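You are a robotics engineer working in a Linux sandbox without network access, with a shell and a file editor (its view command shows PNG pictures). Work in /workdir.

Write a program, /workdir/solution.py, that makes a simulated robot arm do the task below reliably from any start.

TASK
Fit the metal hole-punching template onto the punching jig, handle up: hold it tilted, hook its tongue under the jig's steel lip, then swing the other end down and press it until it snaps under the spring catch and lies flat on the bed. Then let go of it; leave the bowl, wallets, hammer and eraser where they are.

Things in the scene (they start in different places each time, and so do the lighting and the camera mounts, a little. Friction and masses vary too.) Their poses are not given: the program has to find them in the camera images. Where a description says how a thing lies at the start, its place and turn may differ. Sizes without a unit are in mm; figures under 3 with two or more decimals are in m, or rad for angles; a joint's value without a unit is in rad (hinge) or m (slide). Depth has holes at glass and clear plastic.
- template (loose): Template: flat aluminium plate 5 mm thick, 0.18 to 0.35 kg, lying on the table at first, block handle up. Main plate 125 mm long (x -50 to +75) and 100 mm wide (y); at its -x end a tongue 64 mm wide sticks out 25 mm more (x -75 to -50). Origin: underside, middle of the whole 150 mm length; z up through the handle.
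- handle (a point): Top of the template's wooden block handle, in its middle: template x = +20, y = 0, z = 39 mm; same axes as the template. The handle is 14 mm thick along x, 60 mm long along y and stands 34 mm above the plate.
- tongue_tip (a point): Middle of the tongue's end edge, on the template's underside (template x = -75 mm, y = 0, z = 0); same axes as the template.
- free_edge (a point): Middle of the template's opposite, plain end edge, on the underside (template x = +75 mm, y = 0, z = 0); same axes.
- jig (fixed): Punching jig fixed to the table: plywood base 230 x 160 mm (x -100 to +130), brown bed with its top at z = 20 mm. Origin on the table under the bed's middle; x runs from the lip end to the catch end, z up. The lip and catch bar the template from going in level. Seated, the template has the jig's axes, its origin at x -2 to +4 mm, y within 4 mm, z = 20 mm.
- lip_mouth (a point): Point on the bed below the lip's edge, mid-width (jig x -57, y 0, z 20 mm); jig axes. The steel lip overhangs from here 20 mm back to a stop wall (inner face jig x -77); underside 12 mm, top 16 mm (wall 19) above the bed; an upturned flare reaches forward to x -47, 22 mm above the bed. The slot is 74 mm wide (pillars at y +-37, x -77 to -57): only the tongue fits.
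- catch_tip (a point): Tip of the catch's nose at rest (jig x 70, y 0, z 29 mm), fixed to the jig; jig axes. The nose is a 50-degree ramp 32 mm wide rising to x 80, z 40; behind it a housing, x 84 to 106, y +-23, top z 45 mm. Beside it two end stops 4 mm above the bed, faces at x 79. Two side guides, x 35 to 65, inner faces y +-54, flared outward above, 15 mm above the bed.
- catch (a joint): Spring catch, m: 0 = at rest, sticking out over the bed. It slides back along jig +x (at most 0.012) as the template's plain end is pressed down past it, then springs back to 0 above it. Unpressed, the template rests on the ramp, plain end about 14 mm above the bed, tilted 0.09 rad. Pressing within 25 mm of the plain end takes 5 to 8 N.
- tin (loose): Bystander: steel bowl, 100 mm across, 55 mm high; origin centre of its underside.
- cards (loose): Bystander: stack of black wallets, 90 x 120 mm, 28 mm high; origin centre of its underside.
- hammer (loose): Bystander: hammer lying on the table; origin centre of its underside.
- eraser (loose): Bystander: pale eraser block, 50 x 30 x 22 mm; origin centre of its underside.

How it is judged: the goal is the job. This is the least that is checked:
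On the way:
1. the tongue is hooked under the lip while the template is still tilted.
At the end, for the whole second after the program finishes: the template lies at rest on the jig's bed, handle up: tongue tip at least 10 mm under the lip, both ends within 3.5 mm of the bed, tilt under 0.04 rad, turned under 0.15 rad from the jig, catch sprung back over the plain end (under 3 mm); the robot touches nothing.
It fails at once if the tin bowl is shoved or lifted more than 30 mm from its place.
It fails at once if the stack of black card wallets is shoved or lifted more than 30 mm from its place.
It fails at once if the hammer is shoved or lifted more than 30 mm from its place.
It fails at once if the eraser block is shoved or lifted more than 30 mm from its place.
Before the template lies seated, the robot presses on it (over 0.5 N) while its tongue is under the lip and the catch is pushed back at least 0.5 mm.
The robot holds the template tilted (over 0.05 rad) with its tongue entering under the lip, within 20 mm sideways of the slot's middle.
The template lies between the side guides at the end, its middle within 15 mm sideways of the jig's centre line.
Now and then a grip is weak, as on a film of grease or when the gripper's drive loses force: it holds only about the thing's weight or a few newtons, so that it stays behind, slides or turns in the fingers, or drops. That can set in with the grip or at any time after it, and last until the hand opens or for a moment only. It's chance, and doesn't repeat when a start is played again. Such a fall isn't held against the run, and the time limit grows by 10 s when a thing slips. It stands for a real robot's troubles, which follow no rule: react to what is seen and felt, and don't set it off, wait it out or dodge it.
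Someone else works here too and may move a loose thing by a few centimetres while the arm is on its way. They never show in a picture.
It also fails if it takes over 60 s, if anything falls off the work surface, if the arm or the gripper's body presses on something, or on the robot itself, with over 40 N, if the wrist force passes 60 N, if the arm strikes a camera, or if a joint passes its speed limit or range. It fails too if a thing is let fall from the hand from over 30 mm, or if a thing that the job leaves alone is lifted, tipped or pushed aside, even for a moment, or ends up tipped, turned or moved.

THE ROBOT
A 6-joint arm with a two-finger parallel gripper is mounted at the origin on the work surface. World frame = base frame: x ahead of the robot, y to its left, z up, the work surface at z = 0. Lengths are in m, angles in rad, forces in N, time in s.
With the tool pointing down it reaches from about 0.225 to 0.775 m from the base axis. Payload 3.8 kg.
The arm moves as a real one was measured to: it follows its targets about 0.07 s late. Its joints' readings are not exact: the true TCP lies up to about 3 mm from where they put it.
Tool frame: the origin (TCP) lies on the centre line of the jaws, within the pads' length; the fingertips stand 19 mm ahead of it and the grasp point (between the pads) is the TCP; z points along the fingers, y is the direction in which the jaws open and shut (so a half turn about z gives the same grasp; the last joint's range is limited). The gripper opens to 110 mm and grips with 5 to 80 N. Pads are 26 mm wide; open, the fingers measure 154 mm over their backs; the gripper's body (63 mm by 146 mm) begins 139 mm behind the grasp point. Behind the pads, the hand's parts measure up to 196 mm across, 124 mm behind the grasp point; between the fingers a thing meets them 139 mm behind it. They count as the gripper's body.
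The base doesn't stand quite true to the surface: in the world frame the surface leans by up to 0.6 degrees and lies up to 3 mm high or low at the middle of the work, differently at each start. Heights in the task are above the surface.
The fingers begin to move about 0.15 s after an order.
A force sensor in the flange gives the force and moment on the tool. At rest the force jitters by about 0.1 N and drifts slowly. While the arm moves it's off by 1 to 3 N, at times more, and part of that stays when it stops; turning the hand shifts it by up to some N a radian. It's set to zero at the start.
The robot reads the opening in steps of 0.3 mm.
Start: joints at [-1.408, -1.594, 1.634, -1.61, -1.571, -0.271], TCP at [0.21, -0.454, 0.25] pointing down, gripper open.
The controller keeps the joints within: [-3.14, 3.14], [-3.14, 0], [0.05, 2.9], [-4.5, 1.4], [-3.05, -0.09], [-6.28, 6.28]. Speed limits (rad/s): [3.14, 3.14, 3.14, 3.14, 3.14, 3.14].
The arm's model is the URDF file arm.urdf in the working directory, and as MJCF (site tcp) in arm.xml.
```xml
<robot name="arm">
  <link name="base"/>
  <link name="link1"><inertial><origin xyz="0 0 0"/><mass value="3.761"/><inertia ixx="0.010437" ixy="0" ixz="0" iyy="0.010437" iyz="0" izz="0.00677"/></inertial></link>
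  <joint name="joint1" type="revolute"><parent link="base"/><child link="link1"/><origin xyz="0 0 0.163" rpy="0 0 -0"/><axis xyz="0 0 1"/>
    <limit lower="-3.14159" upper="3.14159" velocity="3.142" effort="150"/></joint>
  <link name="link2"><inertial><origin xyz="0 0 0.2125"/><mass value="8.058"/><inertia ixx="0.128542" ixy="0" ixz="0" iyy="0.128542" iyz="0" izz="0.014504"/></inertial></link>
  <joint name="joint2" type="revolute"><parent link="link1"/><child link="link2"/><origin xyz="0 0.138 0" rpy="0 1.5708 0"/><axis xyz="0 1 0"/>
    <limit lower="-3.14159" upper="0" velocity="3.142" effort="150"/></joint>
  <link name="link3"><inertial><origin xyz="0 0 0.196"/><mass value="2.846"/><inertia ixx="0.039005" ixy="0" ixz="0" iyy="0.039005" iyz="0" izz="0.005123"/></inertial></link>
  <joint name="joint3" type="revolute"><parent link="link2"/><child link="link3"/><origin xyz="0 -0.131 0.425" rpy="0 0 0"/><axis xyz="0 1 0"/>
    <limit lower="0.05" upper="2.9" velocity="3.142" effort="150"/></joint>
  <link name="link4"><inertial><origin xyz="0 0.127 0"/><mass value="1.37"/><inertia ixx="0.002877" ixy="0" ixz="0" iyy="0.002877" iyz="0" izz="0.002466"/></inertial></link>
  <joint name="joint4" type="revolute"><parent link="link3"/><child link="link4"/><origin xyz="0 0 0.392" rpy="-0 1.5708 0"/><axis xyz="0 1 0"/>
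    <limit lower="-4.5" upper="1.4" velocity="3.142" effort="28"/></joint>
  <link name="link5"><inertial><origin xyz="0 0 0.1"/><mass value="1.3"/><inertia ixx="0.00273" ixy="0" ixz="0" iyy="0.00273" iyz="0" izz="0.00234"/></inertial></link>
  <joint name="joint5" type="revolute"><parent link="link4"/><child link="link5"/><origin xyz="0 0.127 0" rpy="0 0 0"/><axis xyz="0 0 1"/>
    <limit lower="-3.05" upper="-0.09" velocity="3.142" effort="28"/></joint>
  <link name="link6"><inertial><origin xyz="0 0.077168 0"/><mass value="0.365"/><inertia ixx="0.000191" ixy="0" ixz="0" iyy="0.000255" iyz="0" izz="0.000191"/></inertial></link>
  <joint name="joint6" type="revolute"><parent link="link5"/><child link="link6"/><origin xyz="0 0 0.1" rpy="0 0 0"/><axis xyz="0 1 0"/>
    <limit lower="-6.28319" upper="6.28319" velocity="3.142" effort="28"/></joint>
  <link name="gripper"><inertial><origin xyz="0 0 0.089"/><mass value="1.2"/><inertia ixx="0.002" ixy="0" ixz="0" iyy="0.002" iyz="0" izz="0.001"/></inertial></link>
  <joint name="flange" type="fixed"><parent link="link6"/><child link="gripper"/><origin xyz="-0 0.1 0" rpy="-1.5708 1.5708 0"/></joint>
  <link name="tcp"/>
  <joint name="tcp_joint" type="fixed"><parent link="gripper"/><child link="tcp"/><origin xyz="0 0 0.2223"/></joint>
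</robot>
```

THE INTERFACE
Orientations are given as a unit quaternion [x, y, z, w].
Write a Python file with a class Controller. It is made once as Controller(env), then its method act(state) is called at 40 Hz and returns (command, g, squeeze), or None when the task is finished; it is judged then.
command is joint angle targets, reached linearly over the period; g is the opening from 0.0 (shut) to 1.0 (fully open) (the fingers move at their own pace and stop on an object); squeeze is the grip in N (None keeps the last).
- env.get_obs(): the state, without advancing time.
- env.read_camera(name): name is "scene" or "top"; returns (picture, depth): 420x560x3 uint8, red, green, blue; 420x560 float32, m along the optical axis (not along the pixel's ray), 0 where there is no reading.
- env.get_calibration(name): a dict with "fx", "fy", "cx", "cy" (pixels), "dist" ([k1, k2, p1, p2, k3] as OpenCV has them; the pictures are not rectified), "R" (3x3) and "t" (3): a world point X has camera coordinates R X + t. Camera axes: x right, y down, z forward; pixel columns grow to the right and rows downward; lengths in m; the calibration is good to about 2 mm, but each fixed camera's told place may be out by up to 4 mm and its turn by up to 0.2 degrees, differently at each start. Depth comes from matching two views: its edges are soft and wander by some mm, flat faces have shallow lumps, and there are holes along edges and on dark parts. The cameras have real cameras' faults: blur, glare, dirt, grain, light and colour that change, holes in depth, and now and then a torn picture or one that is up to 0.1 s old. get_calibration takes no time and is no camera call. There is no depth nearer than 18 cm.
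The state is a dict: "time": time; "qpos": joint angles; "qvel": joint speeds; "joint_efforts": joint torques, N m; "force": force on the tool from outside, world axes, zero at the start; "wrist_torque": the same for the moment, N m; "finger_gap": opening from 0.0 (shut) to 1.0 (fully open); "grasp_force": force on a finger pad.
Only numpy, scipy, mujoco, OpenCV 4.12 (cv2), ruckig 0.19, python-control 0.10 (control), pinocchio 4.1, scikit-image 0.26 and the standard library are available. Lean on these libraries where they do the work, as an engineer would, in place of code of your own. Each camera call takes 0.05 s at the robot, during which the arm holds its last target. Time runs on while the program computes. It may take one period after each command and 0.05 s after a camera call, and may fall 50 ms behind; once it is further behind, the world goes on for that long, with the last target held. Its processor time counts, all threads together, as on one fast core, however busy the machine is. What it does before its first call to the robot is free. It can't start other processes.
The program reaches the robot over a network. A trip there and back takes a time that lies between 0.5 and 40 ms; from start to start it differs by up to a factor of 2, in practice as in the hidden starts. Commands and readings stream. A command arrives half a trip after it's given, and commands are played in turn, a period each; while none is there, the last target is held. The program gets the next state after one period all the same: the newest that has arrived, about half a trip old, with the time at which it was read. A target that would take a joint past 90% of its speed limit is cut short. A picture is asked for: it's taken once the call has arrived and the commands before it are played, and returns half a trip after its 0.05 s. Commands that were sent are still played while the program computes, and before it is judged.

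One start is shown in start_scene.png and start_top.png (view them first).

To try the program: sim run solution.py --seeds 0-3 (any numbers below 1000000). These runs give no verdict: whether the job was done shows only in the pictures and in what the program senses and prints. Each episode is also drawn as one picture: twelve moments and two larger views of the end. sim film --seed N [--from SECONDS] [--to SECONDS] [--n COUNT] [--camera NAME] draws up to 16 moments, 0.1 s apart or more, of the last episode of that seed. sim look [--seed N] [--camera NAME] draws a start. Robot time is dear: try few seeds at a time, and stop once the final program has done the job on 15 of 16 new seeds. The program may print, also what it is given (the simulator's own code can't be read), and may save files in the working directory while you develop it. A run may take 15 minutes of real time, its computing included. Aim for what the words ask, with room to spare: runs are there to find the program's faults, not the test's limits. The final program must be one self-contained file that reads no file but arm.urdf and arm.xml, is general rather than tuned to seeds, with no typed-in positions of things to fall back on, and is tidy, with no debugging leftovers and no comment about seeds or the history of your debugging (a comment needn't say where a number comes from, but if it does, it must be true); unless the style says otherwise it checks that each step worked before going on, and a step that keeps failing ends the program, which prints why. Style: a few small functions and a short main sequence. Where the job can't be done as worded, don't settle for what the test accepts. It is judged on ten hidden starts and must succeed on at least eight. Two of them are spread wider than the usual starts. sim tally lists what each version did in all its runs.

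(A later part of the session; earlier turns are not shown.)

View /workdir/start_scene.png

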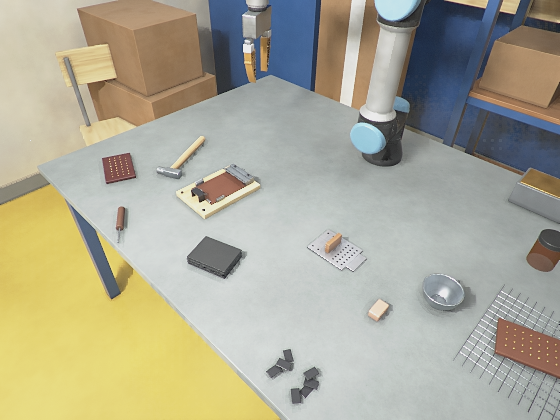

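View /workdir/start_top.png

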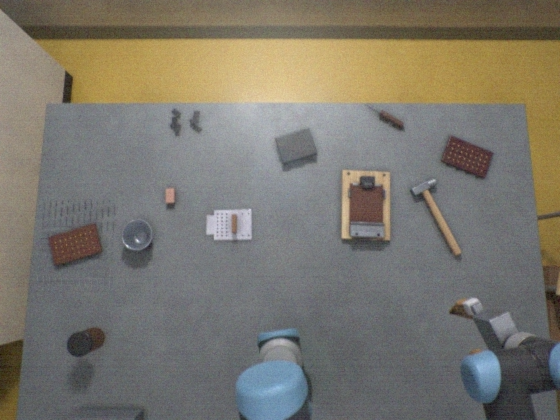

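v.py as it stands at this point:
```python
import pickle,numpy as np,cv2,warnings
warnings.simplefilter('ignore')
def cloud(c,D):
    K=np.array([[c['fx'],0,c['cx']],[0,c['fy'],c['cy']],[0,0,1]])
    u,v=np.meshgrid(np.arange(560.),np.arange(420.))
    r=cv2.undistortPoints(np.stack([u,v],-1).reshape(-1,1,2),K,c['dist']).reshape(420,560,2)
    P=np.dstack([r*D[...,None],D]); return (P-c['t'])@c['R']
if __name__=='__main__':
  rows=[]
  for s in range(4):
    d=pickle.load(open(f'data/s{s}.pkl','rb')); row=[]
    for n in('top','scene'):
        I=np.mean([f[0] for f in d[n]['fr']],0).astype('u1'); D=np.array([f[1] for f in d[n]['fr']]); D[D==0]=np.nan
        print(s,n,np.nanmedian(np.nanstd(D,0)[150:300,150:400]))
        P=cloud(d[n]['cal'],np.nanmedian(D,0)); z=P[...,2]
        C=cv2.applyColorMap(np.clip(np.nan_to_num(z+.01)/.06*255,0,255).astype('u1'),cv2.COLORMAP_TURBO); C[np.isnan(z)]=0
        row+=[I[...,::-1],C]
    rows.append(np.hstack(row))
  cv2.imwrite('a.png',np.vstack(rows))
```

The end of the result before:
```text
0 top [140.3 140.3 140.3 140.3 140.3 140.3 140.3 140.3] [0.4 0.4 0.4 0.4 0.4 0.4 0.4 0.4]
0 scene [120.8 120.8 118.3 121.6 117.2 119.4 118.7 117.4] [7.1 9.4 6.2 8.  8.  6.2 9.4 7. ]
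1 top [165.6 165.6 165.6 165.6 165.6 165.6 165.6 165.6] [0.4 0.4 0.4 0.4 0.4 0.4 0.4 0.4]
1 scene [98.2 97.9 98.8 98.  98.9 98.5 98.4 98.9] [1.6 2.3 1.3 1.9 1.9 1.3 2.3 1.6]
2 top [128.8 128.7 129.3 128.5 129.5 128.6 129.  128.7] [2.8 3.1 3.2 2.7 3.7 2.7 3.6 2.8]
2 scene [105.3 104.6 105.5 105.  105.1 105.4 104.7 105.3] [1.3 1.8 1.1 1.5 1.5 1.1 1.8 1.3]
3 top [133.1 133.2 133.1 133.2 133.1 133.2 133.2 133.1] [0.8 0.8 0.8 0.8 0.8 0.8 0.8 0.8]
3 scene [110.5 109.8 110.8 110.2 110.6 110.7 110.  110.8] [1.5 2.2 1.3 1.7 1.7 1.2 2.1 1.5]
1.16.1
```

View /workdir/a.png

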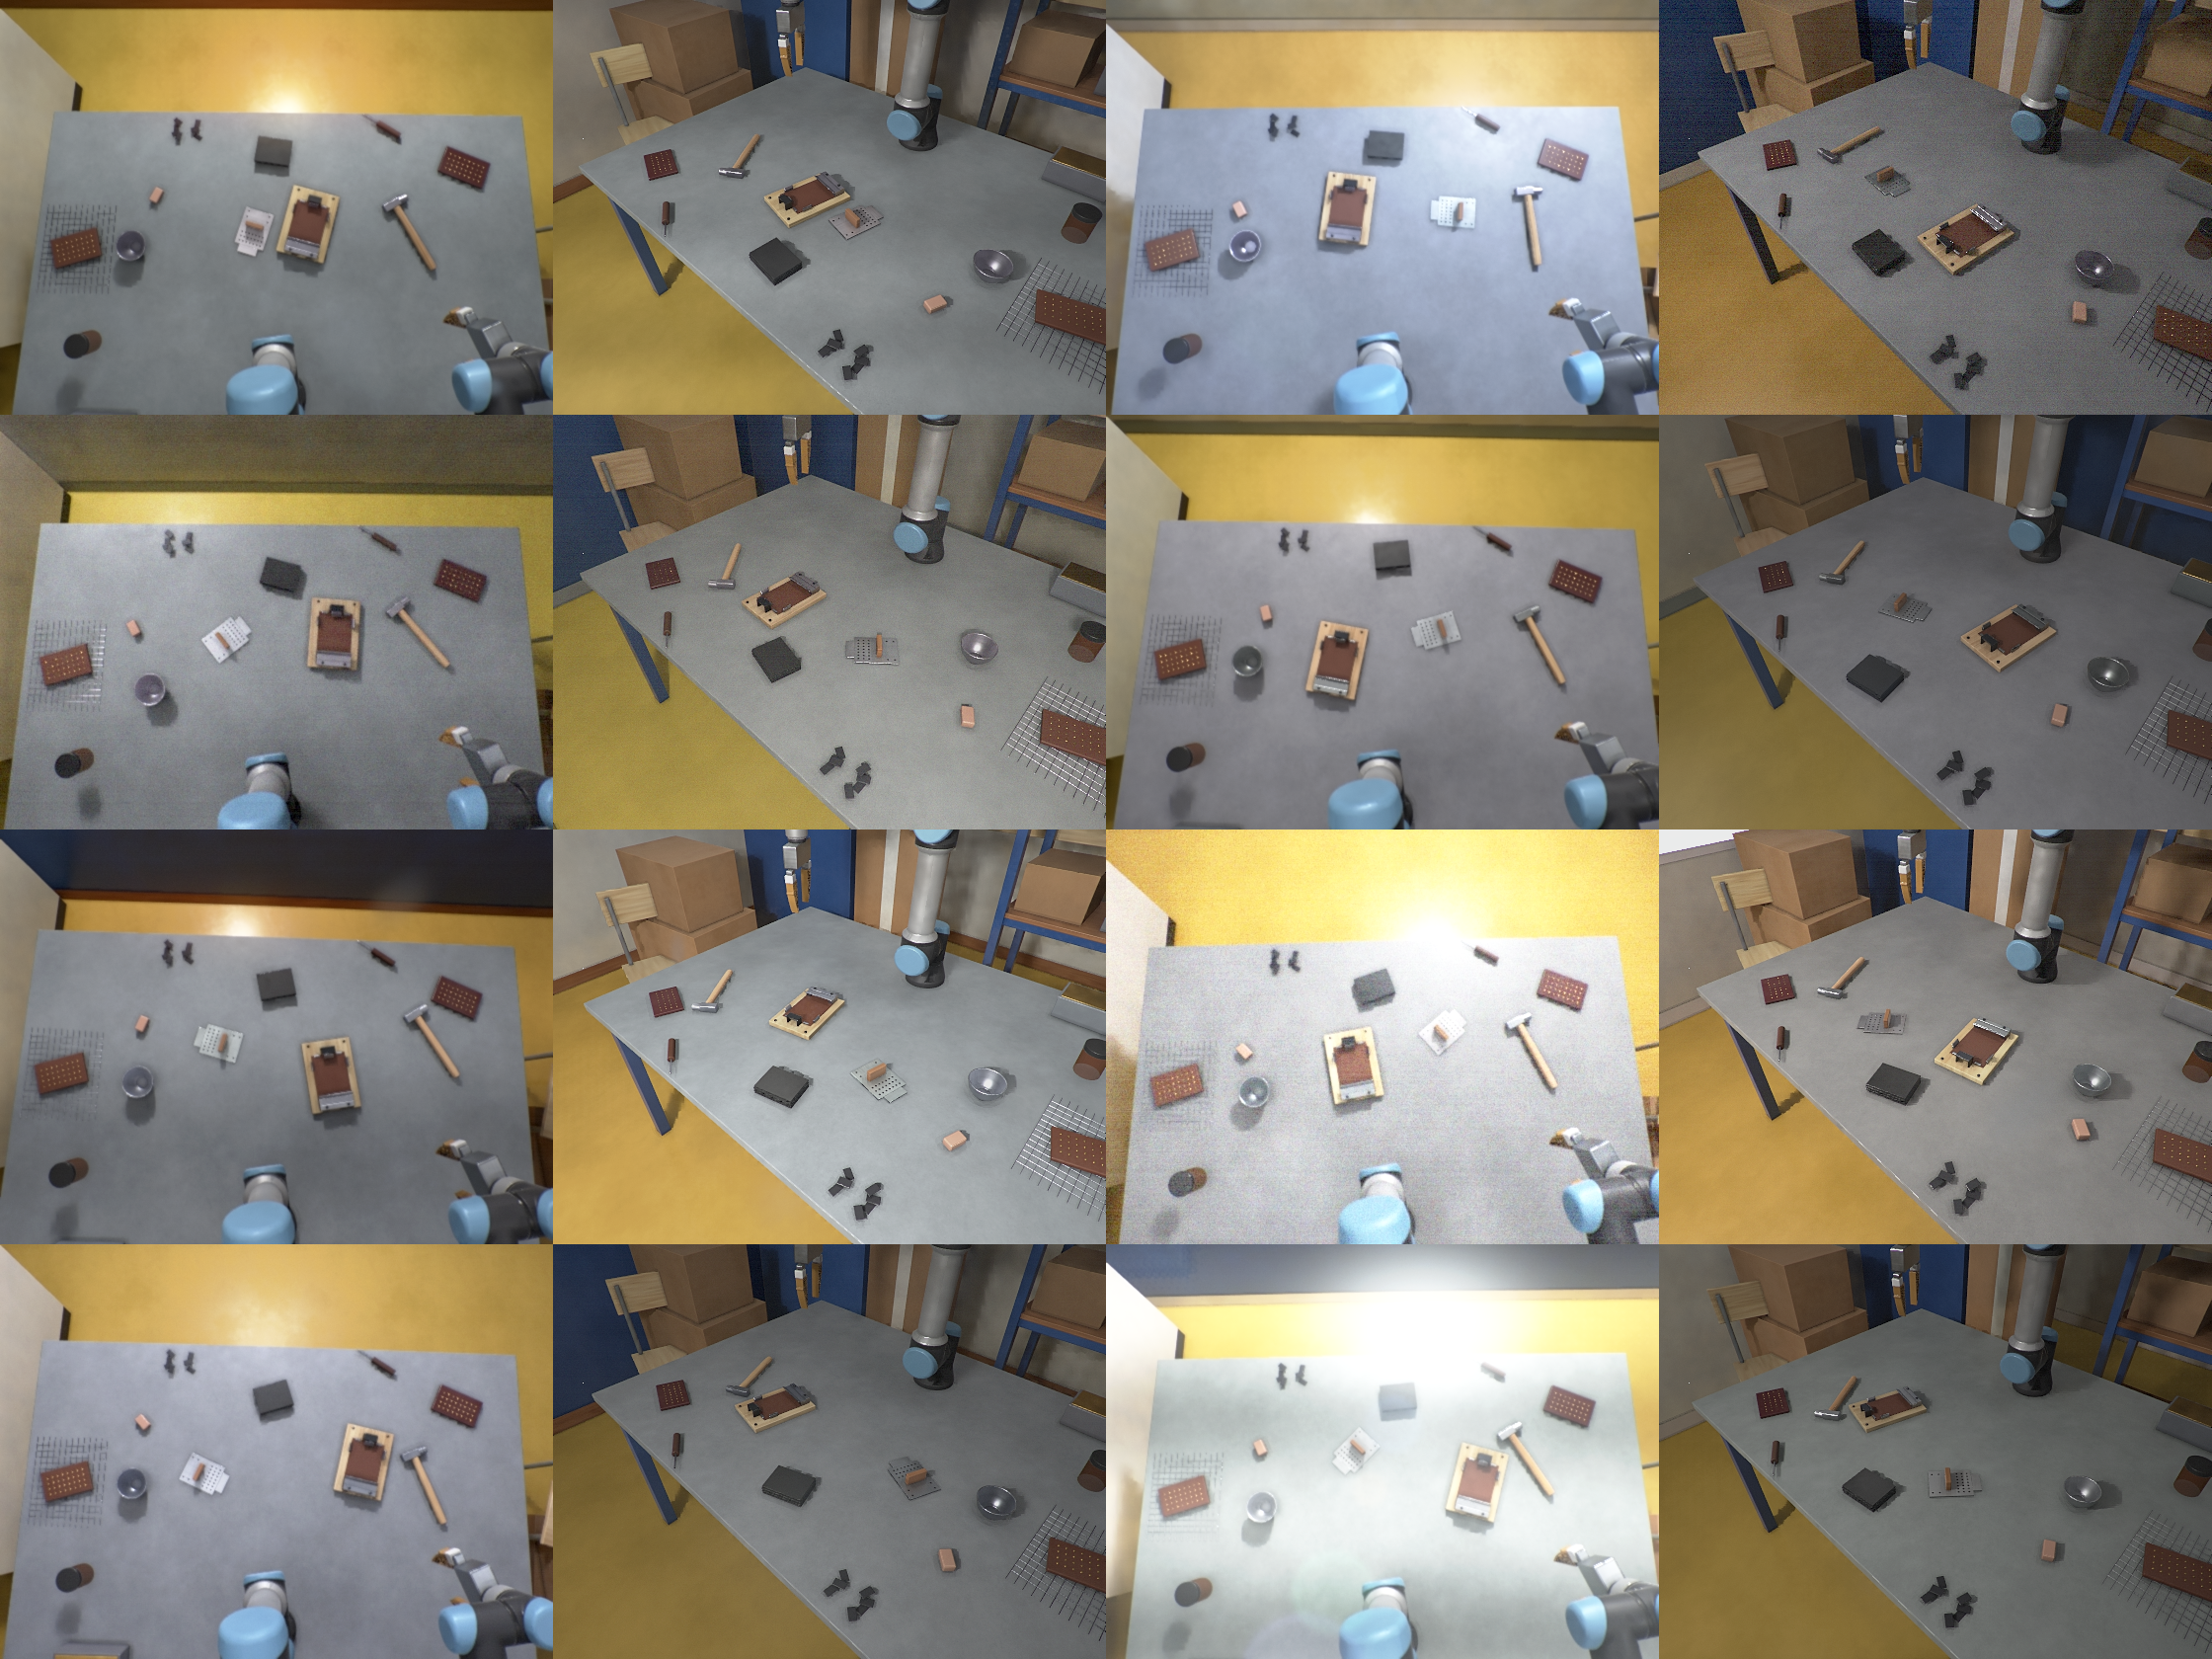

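```bash
cd /workdir; cat > head.py <<'E'
"""Hook the punching template under the jig's lip and press it under the spring catch.

Poses are 4x4 matrices in the table frame: the world frame, levelled so that the surface is z = 0.
Steps that move the arm are generators that yield one command per control period.
"""
from typing import NamedTuple

import cv2
import mujoco
import numpy as np
from scipy.optimize import differential_evolution
from scipy.spatial.transform import Rotation
from skimage.measure import label, regionprops

cv2.setNumThreads(1)

MM = 0.001
DT = 1 / 40


class StepFailed(Exception):
    """A step did not have the effect that it should have."""


def pose(x=0.0, y=0.0, z=0.0, roll=0.0, pitch=0.0, yaw=0.0):
    """One pose, or a stack of poses if the arguments are arrays."""
    values = np.stack(np.broadcast_arrays(x, y, z, roll, pitch, yaw), -1)
    out = np.zeros(values.shape[:-1] + (4, 4))
    out[..., :3, :3] = Rotation.from_euler("xyz", values[..., 3:]).as_matrix()
    out[..., :3, 3] = values[..., :3]
    out[..., 3, 3] = 1
    return out


def relative(frame, other):
    """x, y, z, roll, pitch, yaw of the pose `other` as seen from `frame`."""
    local = np.linalg.inv(frame) @ other
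    return np.r_[local[:3, 3], Rotation.from_matrix(local[:3, :3]).as_euler("xyz")]


E
cat > vis.py <<'E'
# ---------------------------------------------------------------- what the things look like

class Model(NamedTuple):
    """Points of a thing, in its own frame, sorted by the cue that each gives in a picture."""
    faces: np.ndarray
    edges: np.ndarray
    spots: np.ndarray
    plain: np.ndarray
    wood: np.ndarray


def points(*grids):
    """All points of the given (xs, ys, zs) grids, from mm to m."""
    return np.vstack([np.stack(np.meshgrid(*g), -1).reshape(-1, 3) for g in grids]) * MM


span = np.linspace
TEMPLATE = Model(
    faces=points(([-42, -28, -14, 0, 40, 54, 67], span(-42, 42, 6), 5), ([-67, -56], span(-24, 24, 4), 5),
                 (20, span(-24, 24, 12), 37)),
    edges=points((span(-46, 71, 12), [-50, 50], 5), (75, span(-45, 45, 10), 5), (-75, span(-28, 28, 6), 5),
                 ([-69, -58], [-32, 32], 5), (-50, [-45, -38, 38, 45], 5)),
    spots=points(([-38, -23, -8], span(-36, 36, 7), 5), ([45, 65], [-36, 36], 5)),
    plain=points(([-30.5, -15.5], span(-30, 30, 6), 5), ([45, 55, 65], [-22, 0, 22], 5), (-63, [-20, 0, 20], 5),
                 (55, [-36, 36], 5)),
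    wood=points(([15, 25], span(-28, 28, 5), [9, 37])))
JIG = Model(
    faces=points((span(-30, 55, 4), span(-40, 40, 4), 20), (span(-92, 122, 8), [-72, 72], 18),
                 (122, span(-50, 50, 5), 18), ([-85, -60], span(-45, 45, 6), 38), ([90, 100], [-15, 0, 15], 45)),
    edges=points((span(-35, 25, 10), [-55, 55], 20), (span(-60, 125, 10), [-80, 80], 18),
                 (130, span(-75, 75, 10), 18)),
    spots=points((115, [-60, 60], 18), (-85, [-35, 35], 39)),
    plain=points((span(-30, 20, 4), [-68, -44, 44, 68], 19)),
    wood=points((span(-60, 100, 6), [-74, 74], 18), (124, [-40, 0, 40], 18)))
HANDLE_TOP = pose(x=20 * MM, z=39 * MM)


# ---------------------------------------------------------------- cameras

CELL = 4 * MM
REACH = 0.8
MAP_ORIGIN = np.array([0.0, -REACH])
MAP_SHAPE = (round(REACH / CELL), round(2 * REACH / CELL))


def blur(image, sigma):
    return cv2.GaussianBlur(image, (0, 0), sigma)


class Camera:
    """A fixed camera, and the cues found in its latest pictures."""

    def __init__(self, env, name):
        self.env, self.name = env, name
        cal = env.get_calibration(name)
        self.K = np.array([[cal["fx"], 0, cal["cx"]], [0, cal["fy"], cal["cy"]], [0, 0, 1]])
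        self.pose = np.linalg.inv(np.vstack([np.c_[cal["R"], cal["t"]], [0, 0, 0, 1]]))
        self.maps = cv2.initUndistortRectifyMap(self.K, np.asarray(cal["dist"]), None, self.K, (560, 420),
                                                cv2.CV_32FC1)
        rows, cols = np.indices((420, 560))
        self.rays = (np.dstack([cols, rows, np.ones_like(rows)]) @ np.linalg.inv(self.K).T).astype("f4")

    def capture(self, count):
        """Merge several pictures, leaving out the oddest one, and work out the cues."""
        pictures, depths = map(np.array, zip(*(self.env.read_camera(self.name) for _ in range(count))))
        thumbs = pictures[:, ::4, ::4, 1]
        keep = np.argsort(np.square(thumbs - np.median(thumbs, 0)).mean((1, 2)))[:-1]
        rgb = cv2.remap(pictures[keep].mean(0, dtype="f4"), *self.maps, cv2.INTER_CUBIC).clip(0, 255) + 10
        depth = depths[keep].sum(0) / (depths[keep] > 0).sum(0, dtype="f4").clip(1)
        self.depth = cv2.remap(depth, *self.maps, cv2.INTER_NEAREST)

        log = blur(np.log(rgb), 0.6)
        mean = np.full(3, 1 / 3, "f4")
        grey = log @ mean
        slope = np.sqrt((cv2.Sobel(log, -1, 1, 0) ** 2 + cv2.Sobel(log, -1, 0, 1) ** 2) @ mean) / 8
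        dip = blur(cv2.morphologyEx(grey, cv2.MORPH_BLACKHAT, np.ones((3, 3))), 0.5)
        warmth = log[..., 0] - log[..., 2]
        warmth = (warmth - np.median(warmth[self.table_mask(self.cloud())])).clip(0)
        self.cues = np.dstack([slope / (slope + 0.08), dip / (dip + 0.06), warmth / (warmth + 0.4)])

    def cloud(self):
        to_table = self.pose.astype("f4")
        return (self.rays * self.depth[..., None]) @ to_table[:3, :3].T + to_table[:3, 3]

    @staticmethod
    def table_mask(cloud):
        return (abs(cloud[..., 2]) < 20 * MM) & (cloud[..., 0] > 0.15) & (np.hypot(cloud[..., 0], cloud[..., 1]) < REACH)

    def level(self):
        """Refer this camera to the surface that it sees; return that surface's pose in the world."""
        cloud = self.cloud()
        table = cloud[self.table_mask(cloud)][::5].astype(float)
        basis = np.c_[table[:, :2], np.ones(len(table))]
        near = np.ones(len(table), bool)
        for band in (8, 5, 4, 4):
            plane = np.linalg.lstsq(basis[near], table[near, 2], rcond=None)[0]
            near = abs(basis @ plane - table[:, 2]) < band * MM
        surface = np.array([0, 0, plane[2], plane[1], -plane[0], 0])
        self.pose = np.linalg.inv(pose(*surface)) @ self.pose
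        return surface

    def score(self, model, poses):
        """How well the picture bears out the model at each of the poses. Hidden points count as indifferent."""
        cloud = np.vstack(model)
        projection = (self.K @ (np.linalg.inv(self.pose) @ poses)[:, :3]).astype("f4")
        u, v, z = np.swapaxes(projection @ np.c_[cloud, np.ones(len(cloud))].T.astype("f4"), 0, 1)
        u, v = u / z, v / z
        edge, spot, wood = np.moveaxis(cv2.remap(self.cues, u, v, cv2.INTER_LINEAR), -1, 0)
        depth = cv2.remap(self.depth, u, v, cv2.INTER_NEAREST)
        ahead = np.where(depth > 0, z - depth, 6 * MM)
        hidden = ahead > 60 * MM
        cues = Model(faces=1 / (1 + (ahead / (5 * MM)) ** 2) - 0.4, edges=edge - 0.2, spots=spot - 0.2,
                     plain=0.2 - (edge + spot + wood) / 2, wood=wood - 0.2)
        ends = np.cumsum([len(part) for part in model])
        return sum(np.where(hidden, 0, cue)[:, end - len(part):end].mean(1)
                   for cue, part, end in zip(cues, model, ends))


def fit(cameras, model, guess, reach, about=np.eye(4), rounds=30):
    """Best pose within `reach` (x, y, z, roll, pitch, yaw, at the model's frame `about`) of a guess, and its score."""
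    axes = np.diag(reach)[:, np.nonzero(reach)[0]]

    def poses(steps):
        return guess @ about @ pose(*(axes @ steps)) @ np.linalg.inv(about)

    def cost(steps):
        trial = poses(steps)
        return -sum(camera.score(model, trial) for camera in cameras)

    best = differential_evolution(cost, [(-1, 1)] * axes.shape[1], popsize=20, maxiter=rounds, tol=1e-3,
                                  recombination=0.9, polish=False, vectorized=True, updating="deferred", rng=0)
    return poses(best.x), -best.fun


def plan_view(cloud, values):
    """Map of the table from above, holding the largest value among the points in each cell."""
    cells = np.rint((cloud[:, :2] - MAP_ORIGIN) / CELL).astype(int)
    inside = ((cells >= 0) & (cells < MAP_SHAPE)).all(1)
    view = np.zeros(MAP_SHAPE, "f4")
    np.maximum.at(view, tuple(cells[inside].T), values[inside])
    return cv2.morphologyEx(view, cv2.MORPH_CLOSE, np.ones((3, 3)))


def jig_relief(yaw, radius):
    """Height map of the jig, turned by yaw about the map's middle."""
    a, b = (np.indices((2 * radius + 1,) * 2) - radius) * CELL / MM
    x, y = a * np.cos(yaw) + b * np.sin(yaw), b * np.cos(yaw) - a * np.sin(yaw)
    relief = np.zeros(x.shape, "f4")
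    for back, front, half_width, top in ((-100, 130, 80, 19), (-93, -47, 55, 38), (78, 106, 23, 45)):
        relief[(x > back) & (x < front) & (abs(y) < half_width)] = top * MM
    return relief


def find_jig(cameras):
    """Find the jig, and shift the cameras so that they agree on where it is."""
    cloud = cameras[0].cloud().reshape(-1, 3)
    cloud = cloud[abs(cloud[:, 2]) < 60 * MM]
    heights = plan_view(cloud, cloud[:, 2])
    radius, matches = 40, []
    for yaw in np.radians(np.arange(0, 360, 10)):
        match = cv2.matchTemplate(heights, jig_relief(yaw, radius), cv2.TM_CCOEFF_NORMED)
        _, peak, _, (col, row) = cv2.minMaxLoc(match)
        matches.append((peak, *(MAP_ORIGIN + CELL * (np.array([row, col]) + radius)), yaw))
    peak, x, y, yaw = max(matches)
    if peak < 0.55:
        raise StepFailed("the jig is not in sight")
    seen = [fit([camera], JIG, pose(x, y, yaw=yaw), (18 * MM, 18 * MM, 0, 0, 0, 0.15))[0] for camera in cameras]
    DBG(peak, relative(*seen)) #D
    middle = np.average([s[:2, 3] for s in seen], 0, weights=(3, 2))
    for camera, s in zip(cameras, seen):
        camera.pose = pose(*(middle - s[:2, 3])) @ camera.pose
    return fit(cameras, JIG, pose(*(middle - seen[0][:2, 3])) @ seen[0], (2 * MM, 2 * MM, 0, 0, 0, 0.03))[0]


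def handle_candidates(cameras):
    """Template poses, both ways round, for every raised wood-coloured patch of about the handle's size."""
    for camera in cameras:
        cloud = camera.cloud()
        cloud = cloud[(camera.cues[..., 2] > 0.25) & (cloud[..., 2] > 15 * MM) & (cloud[..., 2] < 95 * MM)]
        heights = plan_view(cloud, cloud[:, 2])
        ridges = (heights > 28 * MM) & (heights > cv2.dilate(heights, np.ones((7, 7))) - 12 * MM)
        for patch in regionprops(label(ridges), heights):
            if 40 * MM < patch.axis_major_length * CELL < 100 * MM and patch.axis_minor_length * CELL < 40 * MM:
                top = np.percentile(patch.image_intensity[patch.image], 75)
                for side in (-np.pi / 2, np.pi / 2):
                    handle = pose(*(MAP_ORIGIN + CELL * np.array(patch.centroid)), top, yaw=patch.orientation + side)
                    yield handle @ np.linalg.inv(HANDLE_TOP)


def find_template(cameras):
    """Pose of the template, which lies handle up, either flat on the table or tilted on something."""
    fits = [fit(cameras, TEMPLATE, guess, (8 * MM, 10 * MM, 6 * MM, 0.3, 0.3, 0.25), HANDLE_TOP, rounds=15)
            for guess in handle_candidates(cameras)]
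    DBG([round(f[1],2) for f in fits]) #D
    if not fits:
        raise StepFailed("the template's handle is not in sight")
    rough = max(fits, key=lambda f: f[1])[0]
    found, score = fit(cameras, TEMPLATE, rough, (5 * MM, 5 * MM, 4 * MM, 0.1, 0.1, 0.1))
    x, y, z, roll, pitch, yaw = relative(np.eye(4), found)
    DBG('6dof', relative(np.eye(4), found), score) #D
    if z < 5 * MM and np.hypot(roll, pitch) < 0.08:
        found, score = fit(cameras, TEMPLATE, pose(x, y, yaw=yaw), (6 * MM, 6 * MM, 0, 0, 0, 0.12))
    DBG('flat', relative(np.eye(4), found), [c.score(TEMPLATE,found[None]) for c in cameras]) #D
    if score < MIN_SCORE:
        raise StepFailed("nothing in sight looks like the template, handle up")
    return found


MIN_SCORE = 0.6
E
cat > t.py <<'E'
import pickle,time,sys
exec(open('head.py').read()+open('vis.py').read())
np.set_printoptions(precision=4,suppress=True,linewidth=200)
DBG=print
class Env:
    def __init__(s,d): s.d=d; s.i={'top':0,'scene':0}
    def get_calibration(s,n): return s.d[n]['cal']
    def read_camera(s,n): s.i[n]+=1; return s.d[n]['fr'][(s.i[n]-1)%len(s.d[n]['fr'])]
def ortho(c,d,T,z,h,res=.4):
    I=cv2.remap(np.mean([f[0] for f in d[c.name]['fr']],0).astype('f4'),*c.maps,cv2.INTER_CUBIC)
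    X,Y=np.meshgrid(np.arange(-h[0],h[0],res)*MM,np.arange(-h[1],h[1],res)*MM)
    p=np.dstack([X,Y,0*X+z,0*X+1])@(c.K@(np.linalg.inv(c.pose)@T)[:3]).T
    return cv2.remap(I,(p[...,0]/p[...,2]).astype('f4'),(p[...,1]/p[...,2]).astype('f4'),cv2.INTER_CUBIC)[...,::-1]
if __name__=='__main__':
  A=[];B=[]
  for s in range(12):
    d=pickle.load(open(f'data/s{s}.pkl','rb')); e=Env(d); cams=[Camera(e,n) for n in('top','scene')]
    print('--',s); t0=time.process_time()
    for c in cams: c.capture(5); c.level()
    t1=time.process_time(); J=find_jig(cams); t2=time.process_time(); T=find_template(cams); t3=time.process_time()
    print(relative(np.eye(4),J),np.diff([t0,t1,t2,t3]))
    A.append([ortho(c,d,J,.019,(140,100),.25) for c in cams]); B.append([ortho(c,d,T,.005,(140,70),.25) for c in cams])
  cv2.imwrite('a.png',np.vstack([np.hstack(np.mean(A,0)),np.hstack(np.mean(B,0))]))
  pickle.dump((np.mean(A,0),np.mean(B,0)),open('data/mean.pk','wb'))
E
python t.py
```

View /workdir/a.png

```text
-- 0
0.9368388056755066 [-0.0057 -0.0018  0.      0.      0.     -0.0035]
[np.float64(-0.33), np.float64(-0.45), np.float64(0.15), np.float64(0.16), np.float64(1.48), np.float64(2.89), np.float64(0.26), np.float64(0.29), np.float64(-0.2), np.float64(-0.39), np.float64(0.51), np.float64(0.38), np.float64(1.51), np.float64(2.92), np.float64(0.13), np.float64(0.16)]
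6dof [ 0.5492  0.1266  0.0003  0.0123 -0.0052  1.493 ] 2.9633498191833496
flat [0.5492 0.1266 0.     0.     0.     1.4909] [array([1.3424], dtype=float32), array([1.6021], dtype=float32)]
[ 0.5721 -0.2426  0.      0.      0.     -0.2843] [0.0426 0.1009 0.4845]
-- 1
0.9423338770866394 [ 0.004  -0.0061  0.      0.      0.      0.0007]
[np.float64(-0.43), np.float64(-0.52), np.float64(1.56), np.float64(2.33), np.float64(0.69), np.float64(0.83), np.float64(0.2), np.float64(0.18), np.float64(0.3), np.float64(0.33), np.float64(1.55), np.float64(2.37), np.float64(0.24), np.float64(0.23)]
6dof [ 0.4623 -0.1107 -0.0007  0.003  -0.0155  1.658 ] 2.4143874645233154
flat [ 0.4624 -0.1104  0.      0.      0.      1.655 ] [array([1.3986], dtype=float32), array([0.977], dtype=float32)]
[0.548  0.2788 0.     0.     0.     0.2627] [0.0358 0.0906 0.4155]
-- 2
0.9298217296600342 [-0.0076  0.0019  0.      0.      0.      0.    ]
[np.float64(-0.07), np.float64(-0.21), np.float64(1.64), np.float64(2.74), np.float64(0.08), np.float64(0.01), np.float64(0.14), np.float64(0.12), np.float64(1.65), np.float64(2.78), np.float64(0.42), np.float64(0.34), np.float64(0.27), np.float64(0.39), np.float64(0.1), np.float64(0.17)]
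6dof [ 0.4792  0.2846  0.0001 -0.0103 -0.0026  0.8708] 2.8717076778411865
flat [0.479  0.2843 0.     0.     0.     0.8657] [array([1.4719], dtype=float32), array([1.3715], dtype=float32)]
[ 0.6253 -0.1597  0.      0.      0.     -0.251 ] [0.0357 0.1001 0.4835]
-- 3
0.920638918876648 [-0.0004  0.0022  0.      0.      0.     -0.0028]
[np.float64(-0.25), np.float64(-0.45), np.float64(0.11), np.float64(0.08), np.float64(0.47), np.float64(0.29), np.float64(2.28), np.float64(1.3), np.float64(-0.15), np.float64(-0.34), np.float64(0.41), np.float64(0.26), np.float64(2.28), np.float64(1.31)]
6dof [ 0.5837 -0.2395 -0.0001 -0.0113 -0.0051 -2.9359] 2.3458914756774902
flat [ 0.5836 -0.2395  0.      0.      0.     -2.9298] [array([1.1413], dtype=float32), array([1.1967], dtype=float32)]
[0.5374 0.276  0.     0.     0.     0.0482] [0.0373 0.1053 0.4332]
-- 4
0.9310780167579651 [ 0.0041  0.0036  0.      0.      0.     -0.0064]
[np.float64(-0.33), np.float64(-0.37), np.float64(0.19), np.float64(-0.02), np.float64(0.32), np.float64(0.37), np.float64(0.27), np.float64(0.16), np.float64(2.74), np.float64(1.53), np.float64(-0.19), np.float64(-0.34), np.float64(0.49), np.float64(0.42), np.float64(2.73), np.float64(1.57)]
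6dof [ 0.5119  0.1038 -0.0001  0.0132 -0.0035 -0.3017] 2.7733585834503174
flat [ 0.5118  0.1036  0.      0.      0.     -0.2951] [array([1.3871], dtype=float32), array([1.376], dtype=float32)]
[ 0.5286 -0.0755  0.      0.      0.     -0.2578] [0.0363 0.1012 0.4515]
-- 5
0.9574061632156372 [ 0.0032 -0.0002  0.      0.      0.      0.0083]
[np.float64(0.36), np.float64(0.26), np.float64(2.17), np.float64(1.09), np.float64(0.34), np.float64(0.53), np.float64(-0.25), np.float64(-0.35), np.float64(0.5), np.float64(0.26), np.float64(0.25), np.float64(0.24), np.float64(2.18), np.float64(1.14)]
6dof [ 0.569  -0.2263 -0.0007  0.0057  0.0021 -1.6745] 2.228435516357422
flat [ 0.569  -0.2256  0.      0.      0.     -1.6728] [array([1.1942], dtype=float32), array([1.0103], dtype=float32)]
[ 0.5707  0.1274  0.      0.      0.     -0.1343] [0.0359 0.0889 0.4039]
-- 6
0.9405805468559265 [0.0077 0.0062 0.     0.     0.     0.0038]
[np.float64(-0.07), np.float64(-0.22), np.float64(0.13), np.float64(0.25), np.float64(1.69), np.float64(3.07), np.float64(0.21), np.float64(0.23), np.float64(-0.36), np.float64(-0.04), np.float64(0.13), np.float64(0.26), np.float64(1.69), np.float64(3.06), np.float64(0.29), np.float64(0.12)]
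6dof [ 0.5474  0.1654  0.0003 -0.0019  0.0048  2.2565] 3.093465805053711
flat [0.5473 0.1655 0.     0.     0.     2.2503] [array([1.4958], dtype=float32), array([1.6022], dtype=float32)]
[ 0.5496 -0.1832  0.      0.      0.     -0.0693] [0.0362 0.0961 0.4673]
-- 7
0.9650081396102905 [-0.0021  0.0018  0.      0.      0.     -0.0019]
[np.float64(-0.26), np.float64(-0.33), np.float64(0.25), np.float64(0.37), np.float64(0.14), np.float64(0.27), np.float64(-0.04), np.float64(-0.06), np.float64(2.78), np.float64(1.45), np.float64(0.43), np.float64(0.18), np.float64(0.1), np.float64(0.24), np.float64(0.37), np.float64(0.07), np.float64(2.78), np.float64(1.44)]
6dof [ 0.5646 -0.1432  0.0005 -0.0054 -0.0014 -1.2606] 2.8285655975341797
flat [ 0.5641 -0.1431  0.      0.      0.     -1.2705] [array([1.4988], dtype=float32), array([1.3014], dtype=float32)]
[ 0.4461  0.1779  0.      0.      0.     -0.1611] [0.0366 0.0997 0.5239]
-- 8
0.9663953185081482 [ 0.0021  0.0022  0.      0.      0.     -0.0017]
[np.float64(-0.26), np.float64(-0.35), np.float64(0.21), np.float64(0.2), np.float64(0.09), np.float64(0.12), np.float64(2.83), np.float64(1.54), np.float64(-0.16), np.float64(-0.29), np.float64(0.15), np.float64(-0.1), np.float64(2.81), np.float64(1.53)]
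6dof [ 0.5705  0.1953  0.0003  0.0084  0.0051 -1.817 ] 2.8679137229919434
flat [ 0.5702  0.1953  0.      0.      0.     -1.8187] [array([1.4693], dtype=float32), array([1.3867], dtype=float32)]
[ 0.4562 -0.1839  0.      0.      0.      0.1715] [0.0355 0.1052 0.4211]
-- 9
0.9604403376579285 [-0.0091  0.0011  0.      0.      0.     -0.0075]
[np.float64(-0.14), np.float64(-0.35), np.float64(1.44), np.float64(2.2), np.float64(-0.05), np.float64(-0.26), np.float64(1.43), np.float64(2.24)]
6dof [ 0.618  -0.1983 -0.0005 -0.0005  0.005   2.2697] 2.281930446624756
flat [ 0.6184 -0.198   0.      0.      0.      2.2644] [array([0.8857], dtype=float32), array([1.355], dtype=float32)]
[0.4909 0.1106 0.     0.     0.     0.1622] [0.036  0.1014 0.2794]
-- 10
0.9384068250656128 [ 0.0042  0.0066  0.      0.      0.     -0.0056]
[np.float64(-0.26), np.float64(-0.36), np.float64(0.54), np.float64(0.38), np.float64(1.62), np.float64(2.74), np.float64(0.16), np.float64(0.23), np.float64(0.36), np.float64(0.38), np.float64(1.63), np.float64(2.74)]
6dof [ 0.4872  0.2388  0.0005 -0.0295  0.022   1.162 ] 2.78220272064209
flat [0.4871 0.2387 0.     0.     0.     1.1484] [array([1.4276], dtype=float32), array([1.3016], dtype=float32)]
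[ 0.5309 -0.2844  0.      0.      0.     -0.2082] [0.0346 0.0873 0.3648]
-- 11
0.9249547719955444 [ 0.0041 -0.0013  0.      0.      0.      0.0071]
[np.float64(0.04), np.float64(-0.04), np.float64(0.16), np.float64(0.13), np.float64(2.47), np.float64(1.42), np.float64(-0.23), np.float64(-0.43), np.float64(-0.1), np.float64(-0.26), np.float64(2.44), np.float64(1.43)]
6dof [ 0.5902  0.1244 -0.0002  0.0067 -0.0017 -0.7656] 2.5052006244659424
flat [ 0.5903  0.1244  0.      0.      0.     -0.7642] [array([0.8645], dtype=float32), array([1.6413], dtype=float32)]
[ 0.4731 -0.2807  0.      0.      0.     -0.2782] [0.0361 0.1004 0.3727]
[ WARN:0@9.070] global loadsave.cpp:1063 imwrite_ Unsupported depth image for selected encoder is fallbacked to CV_8U.
```

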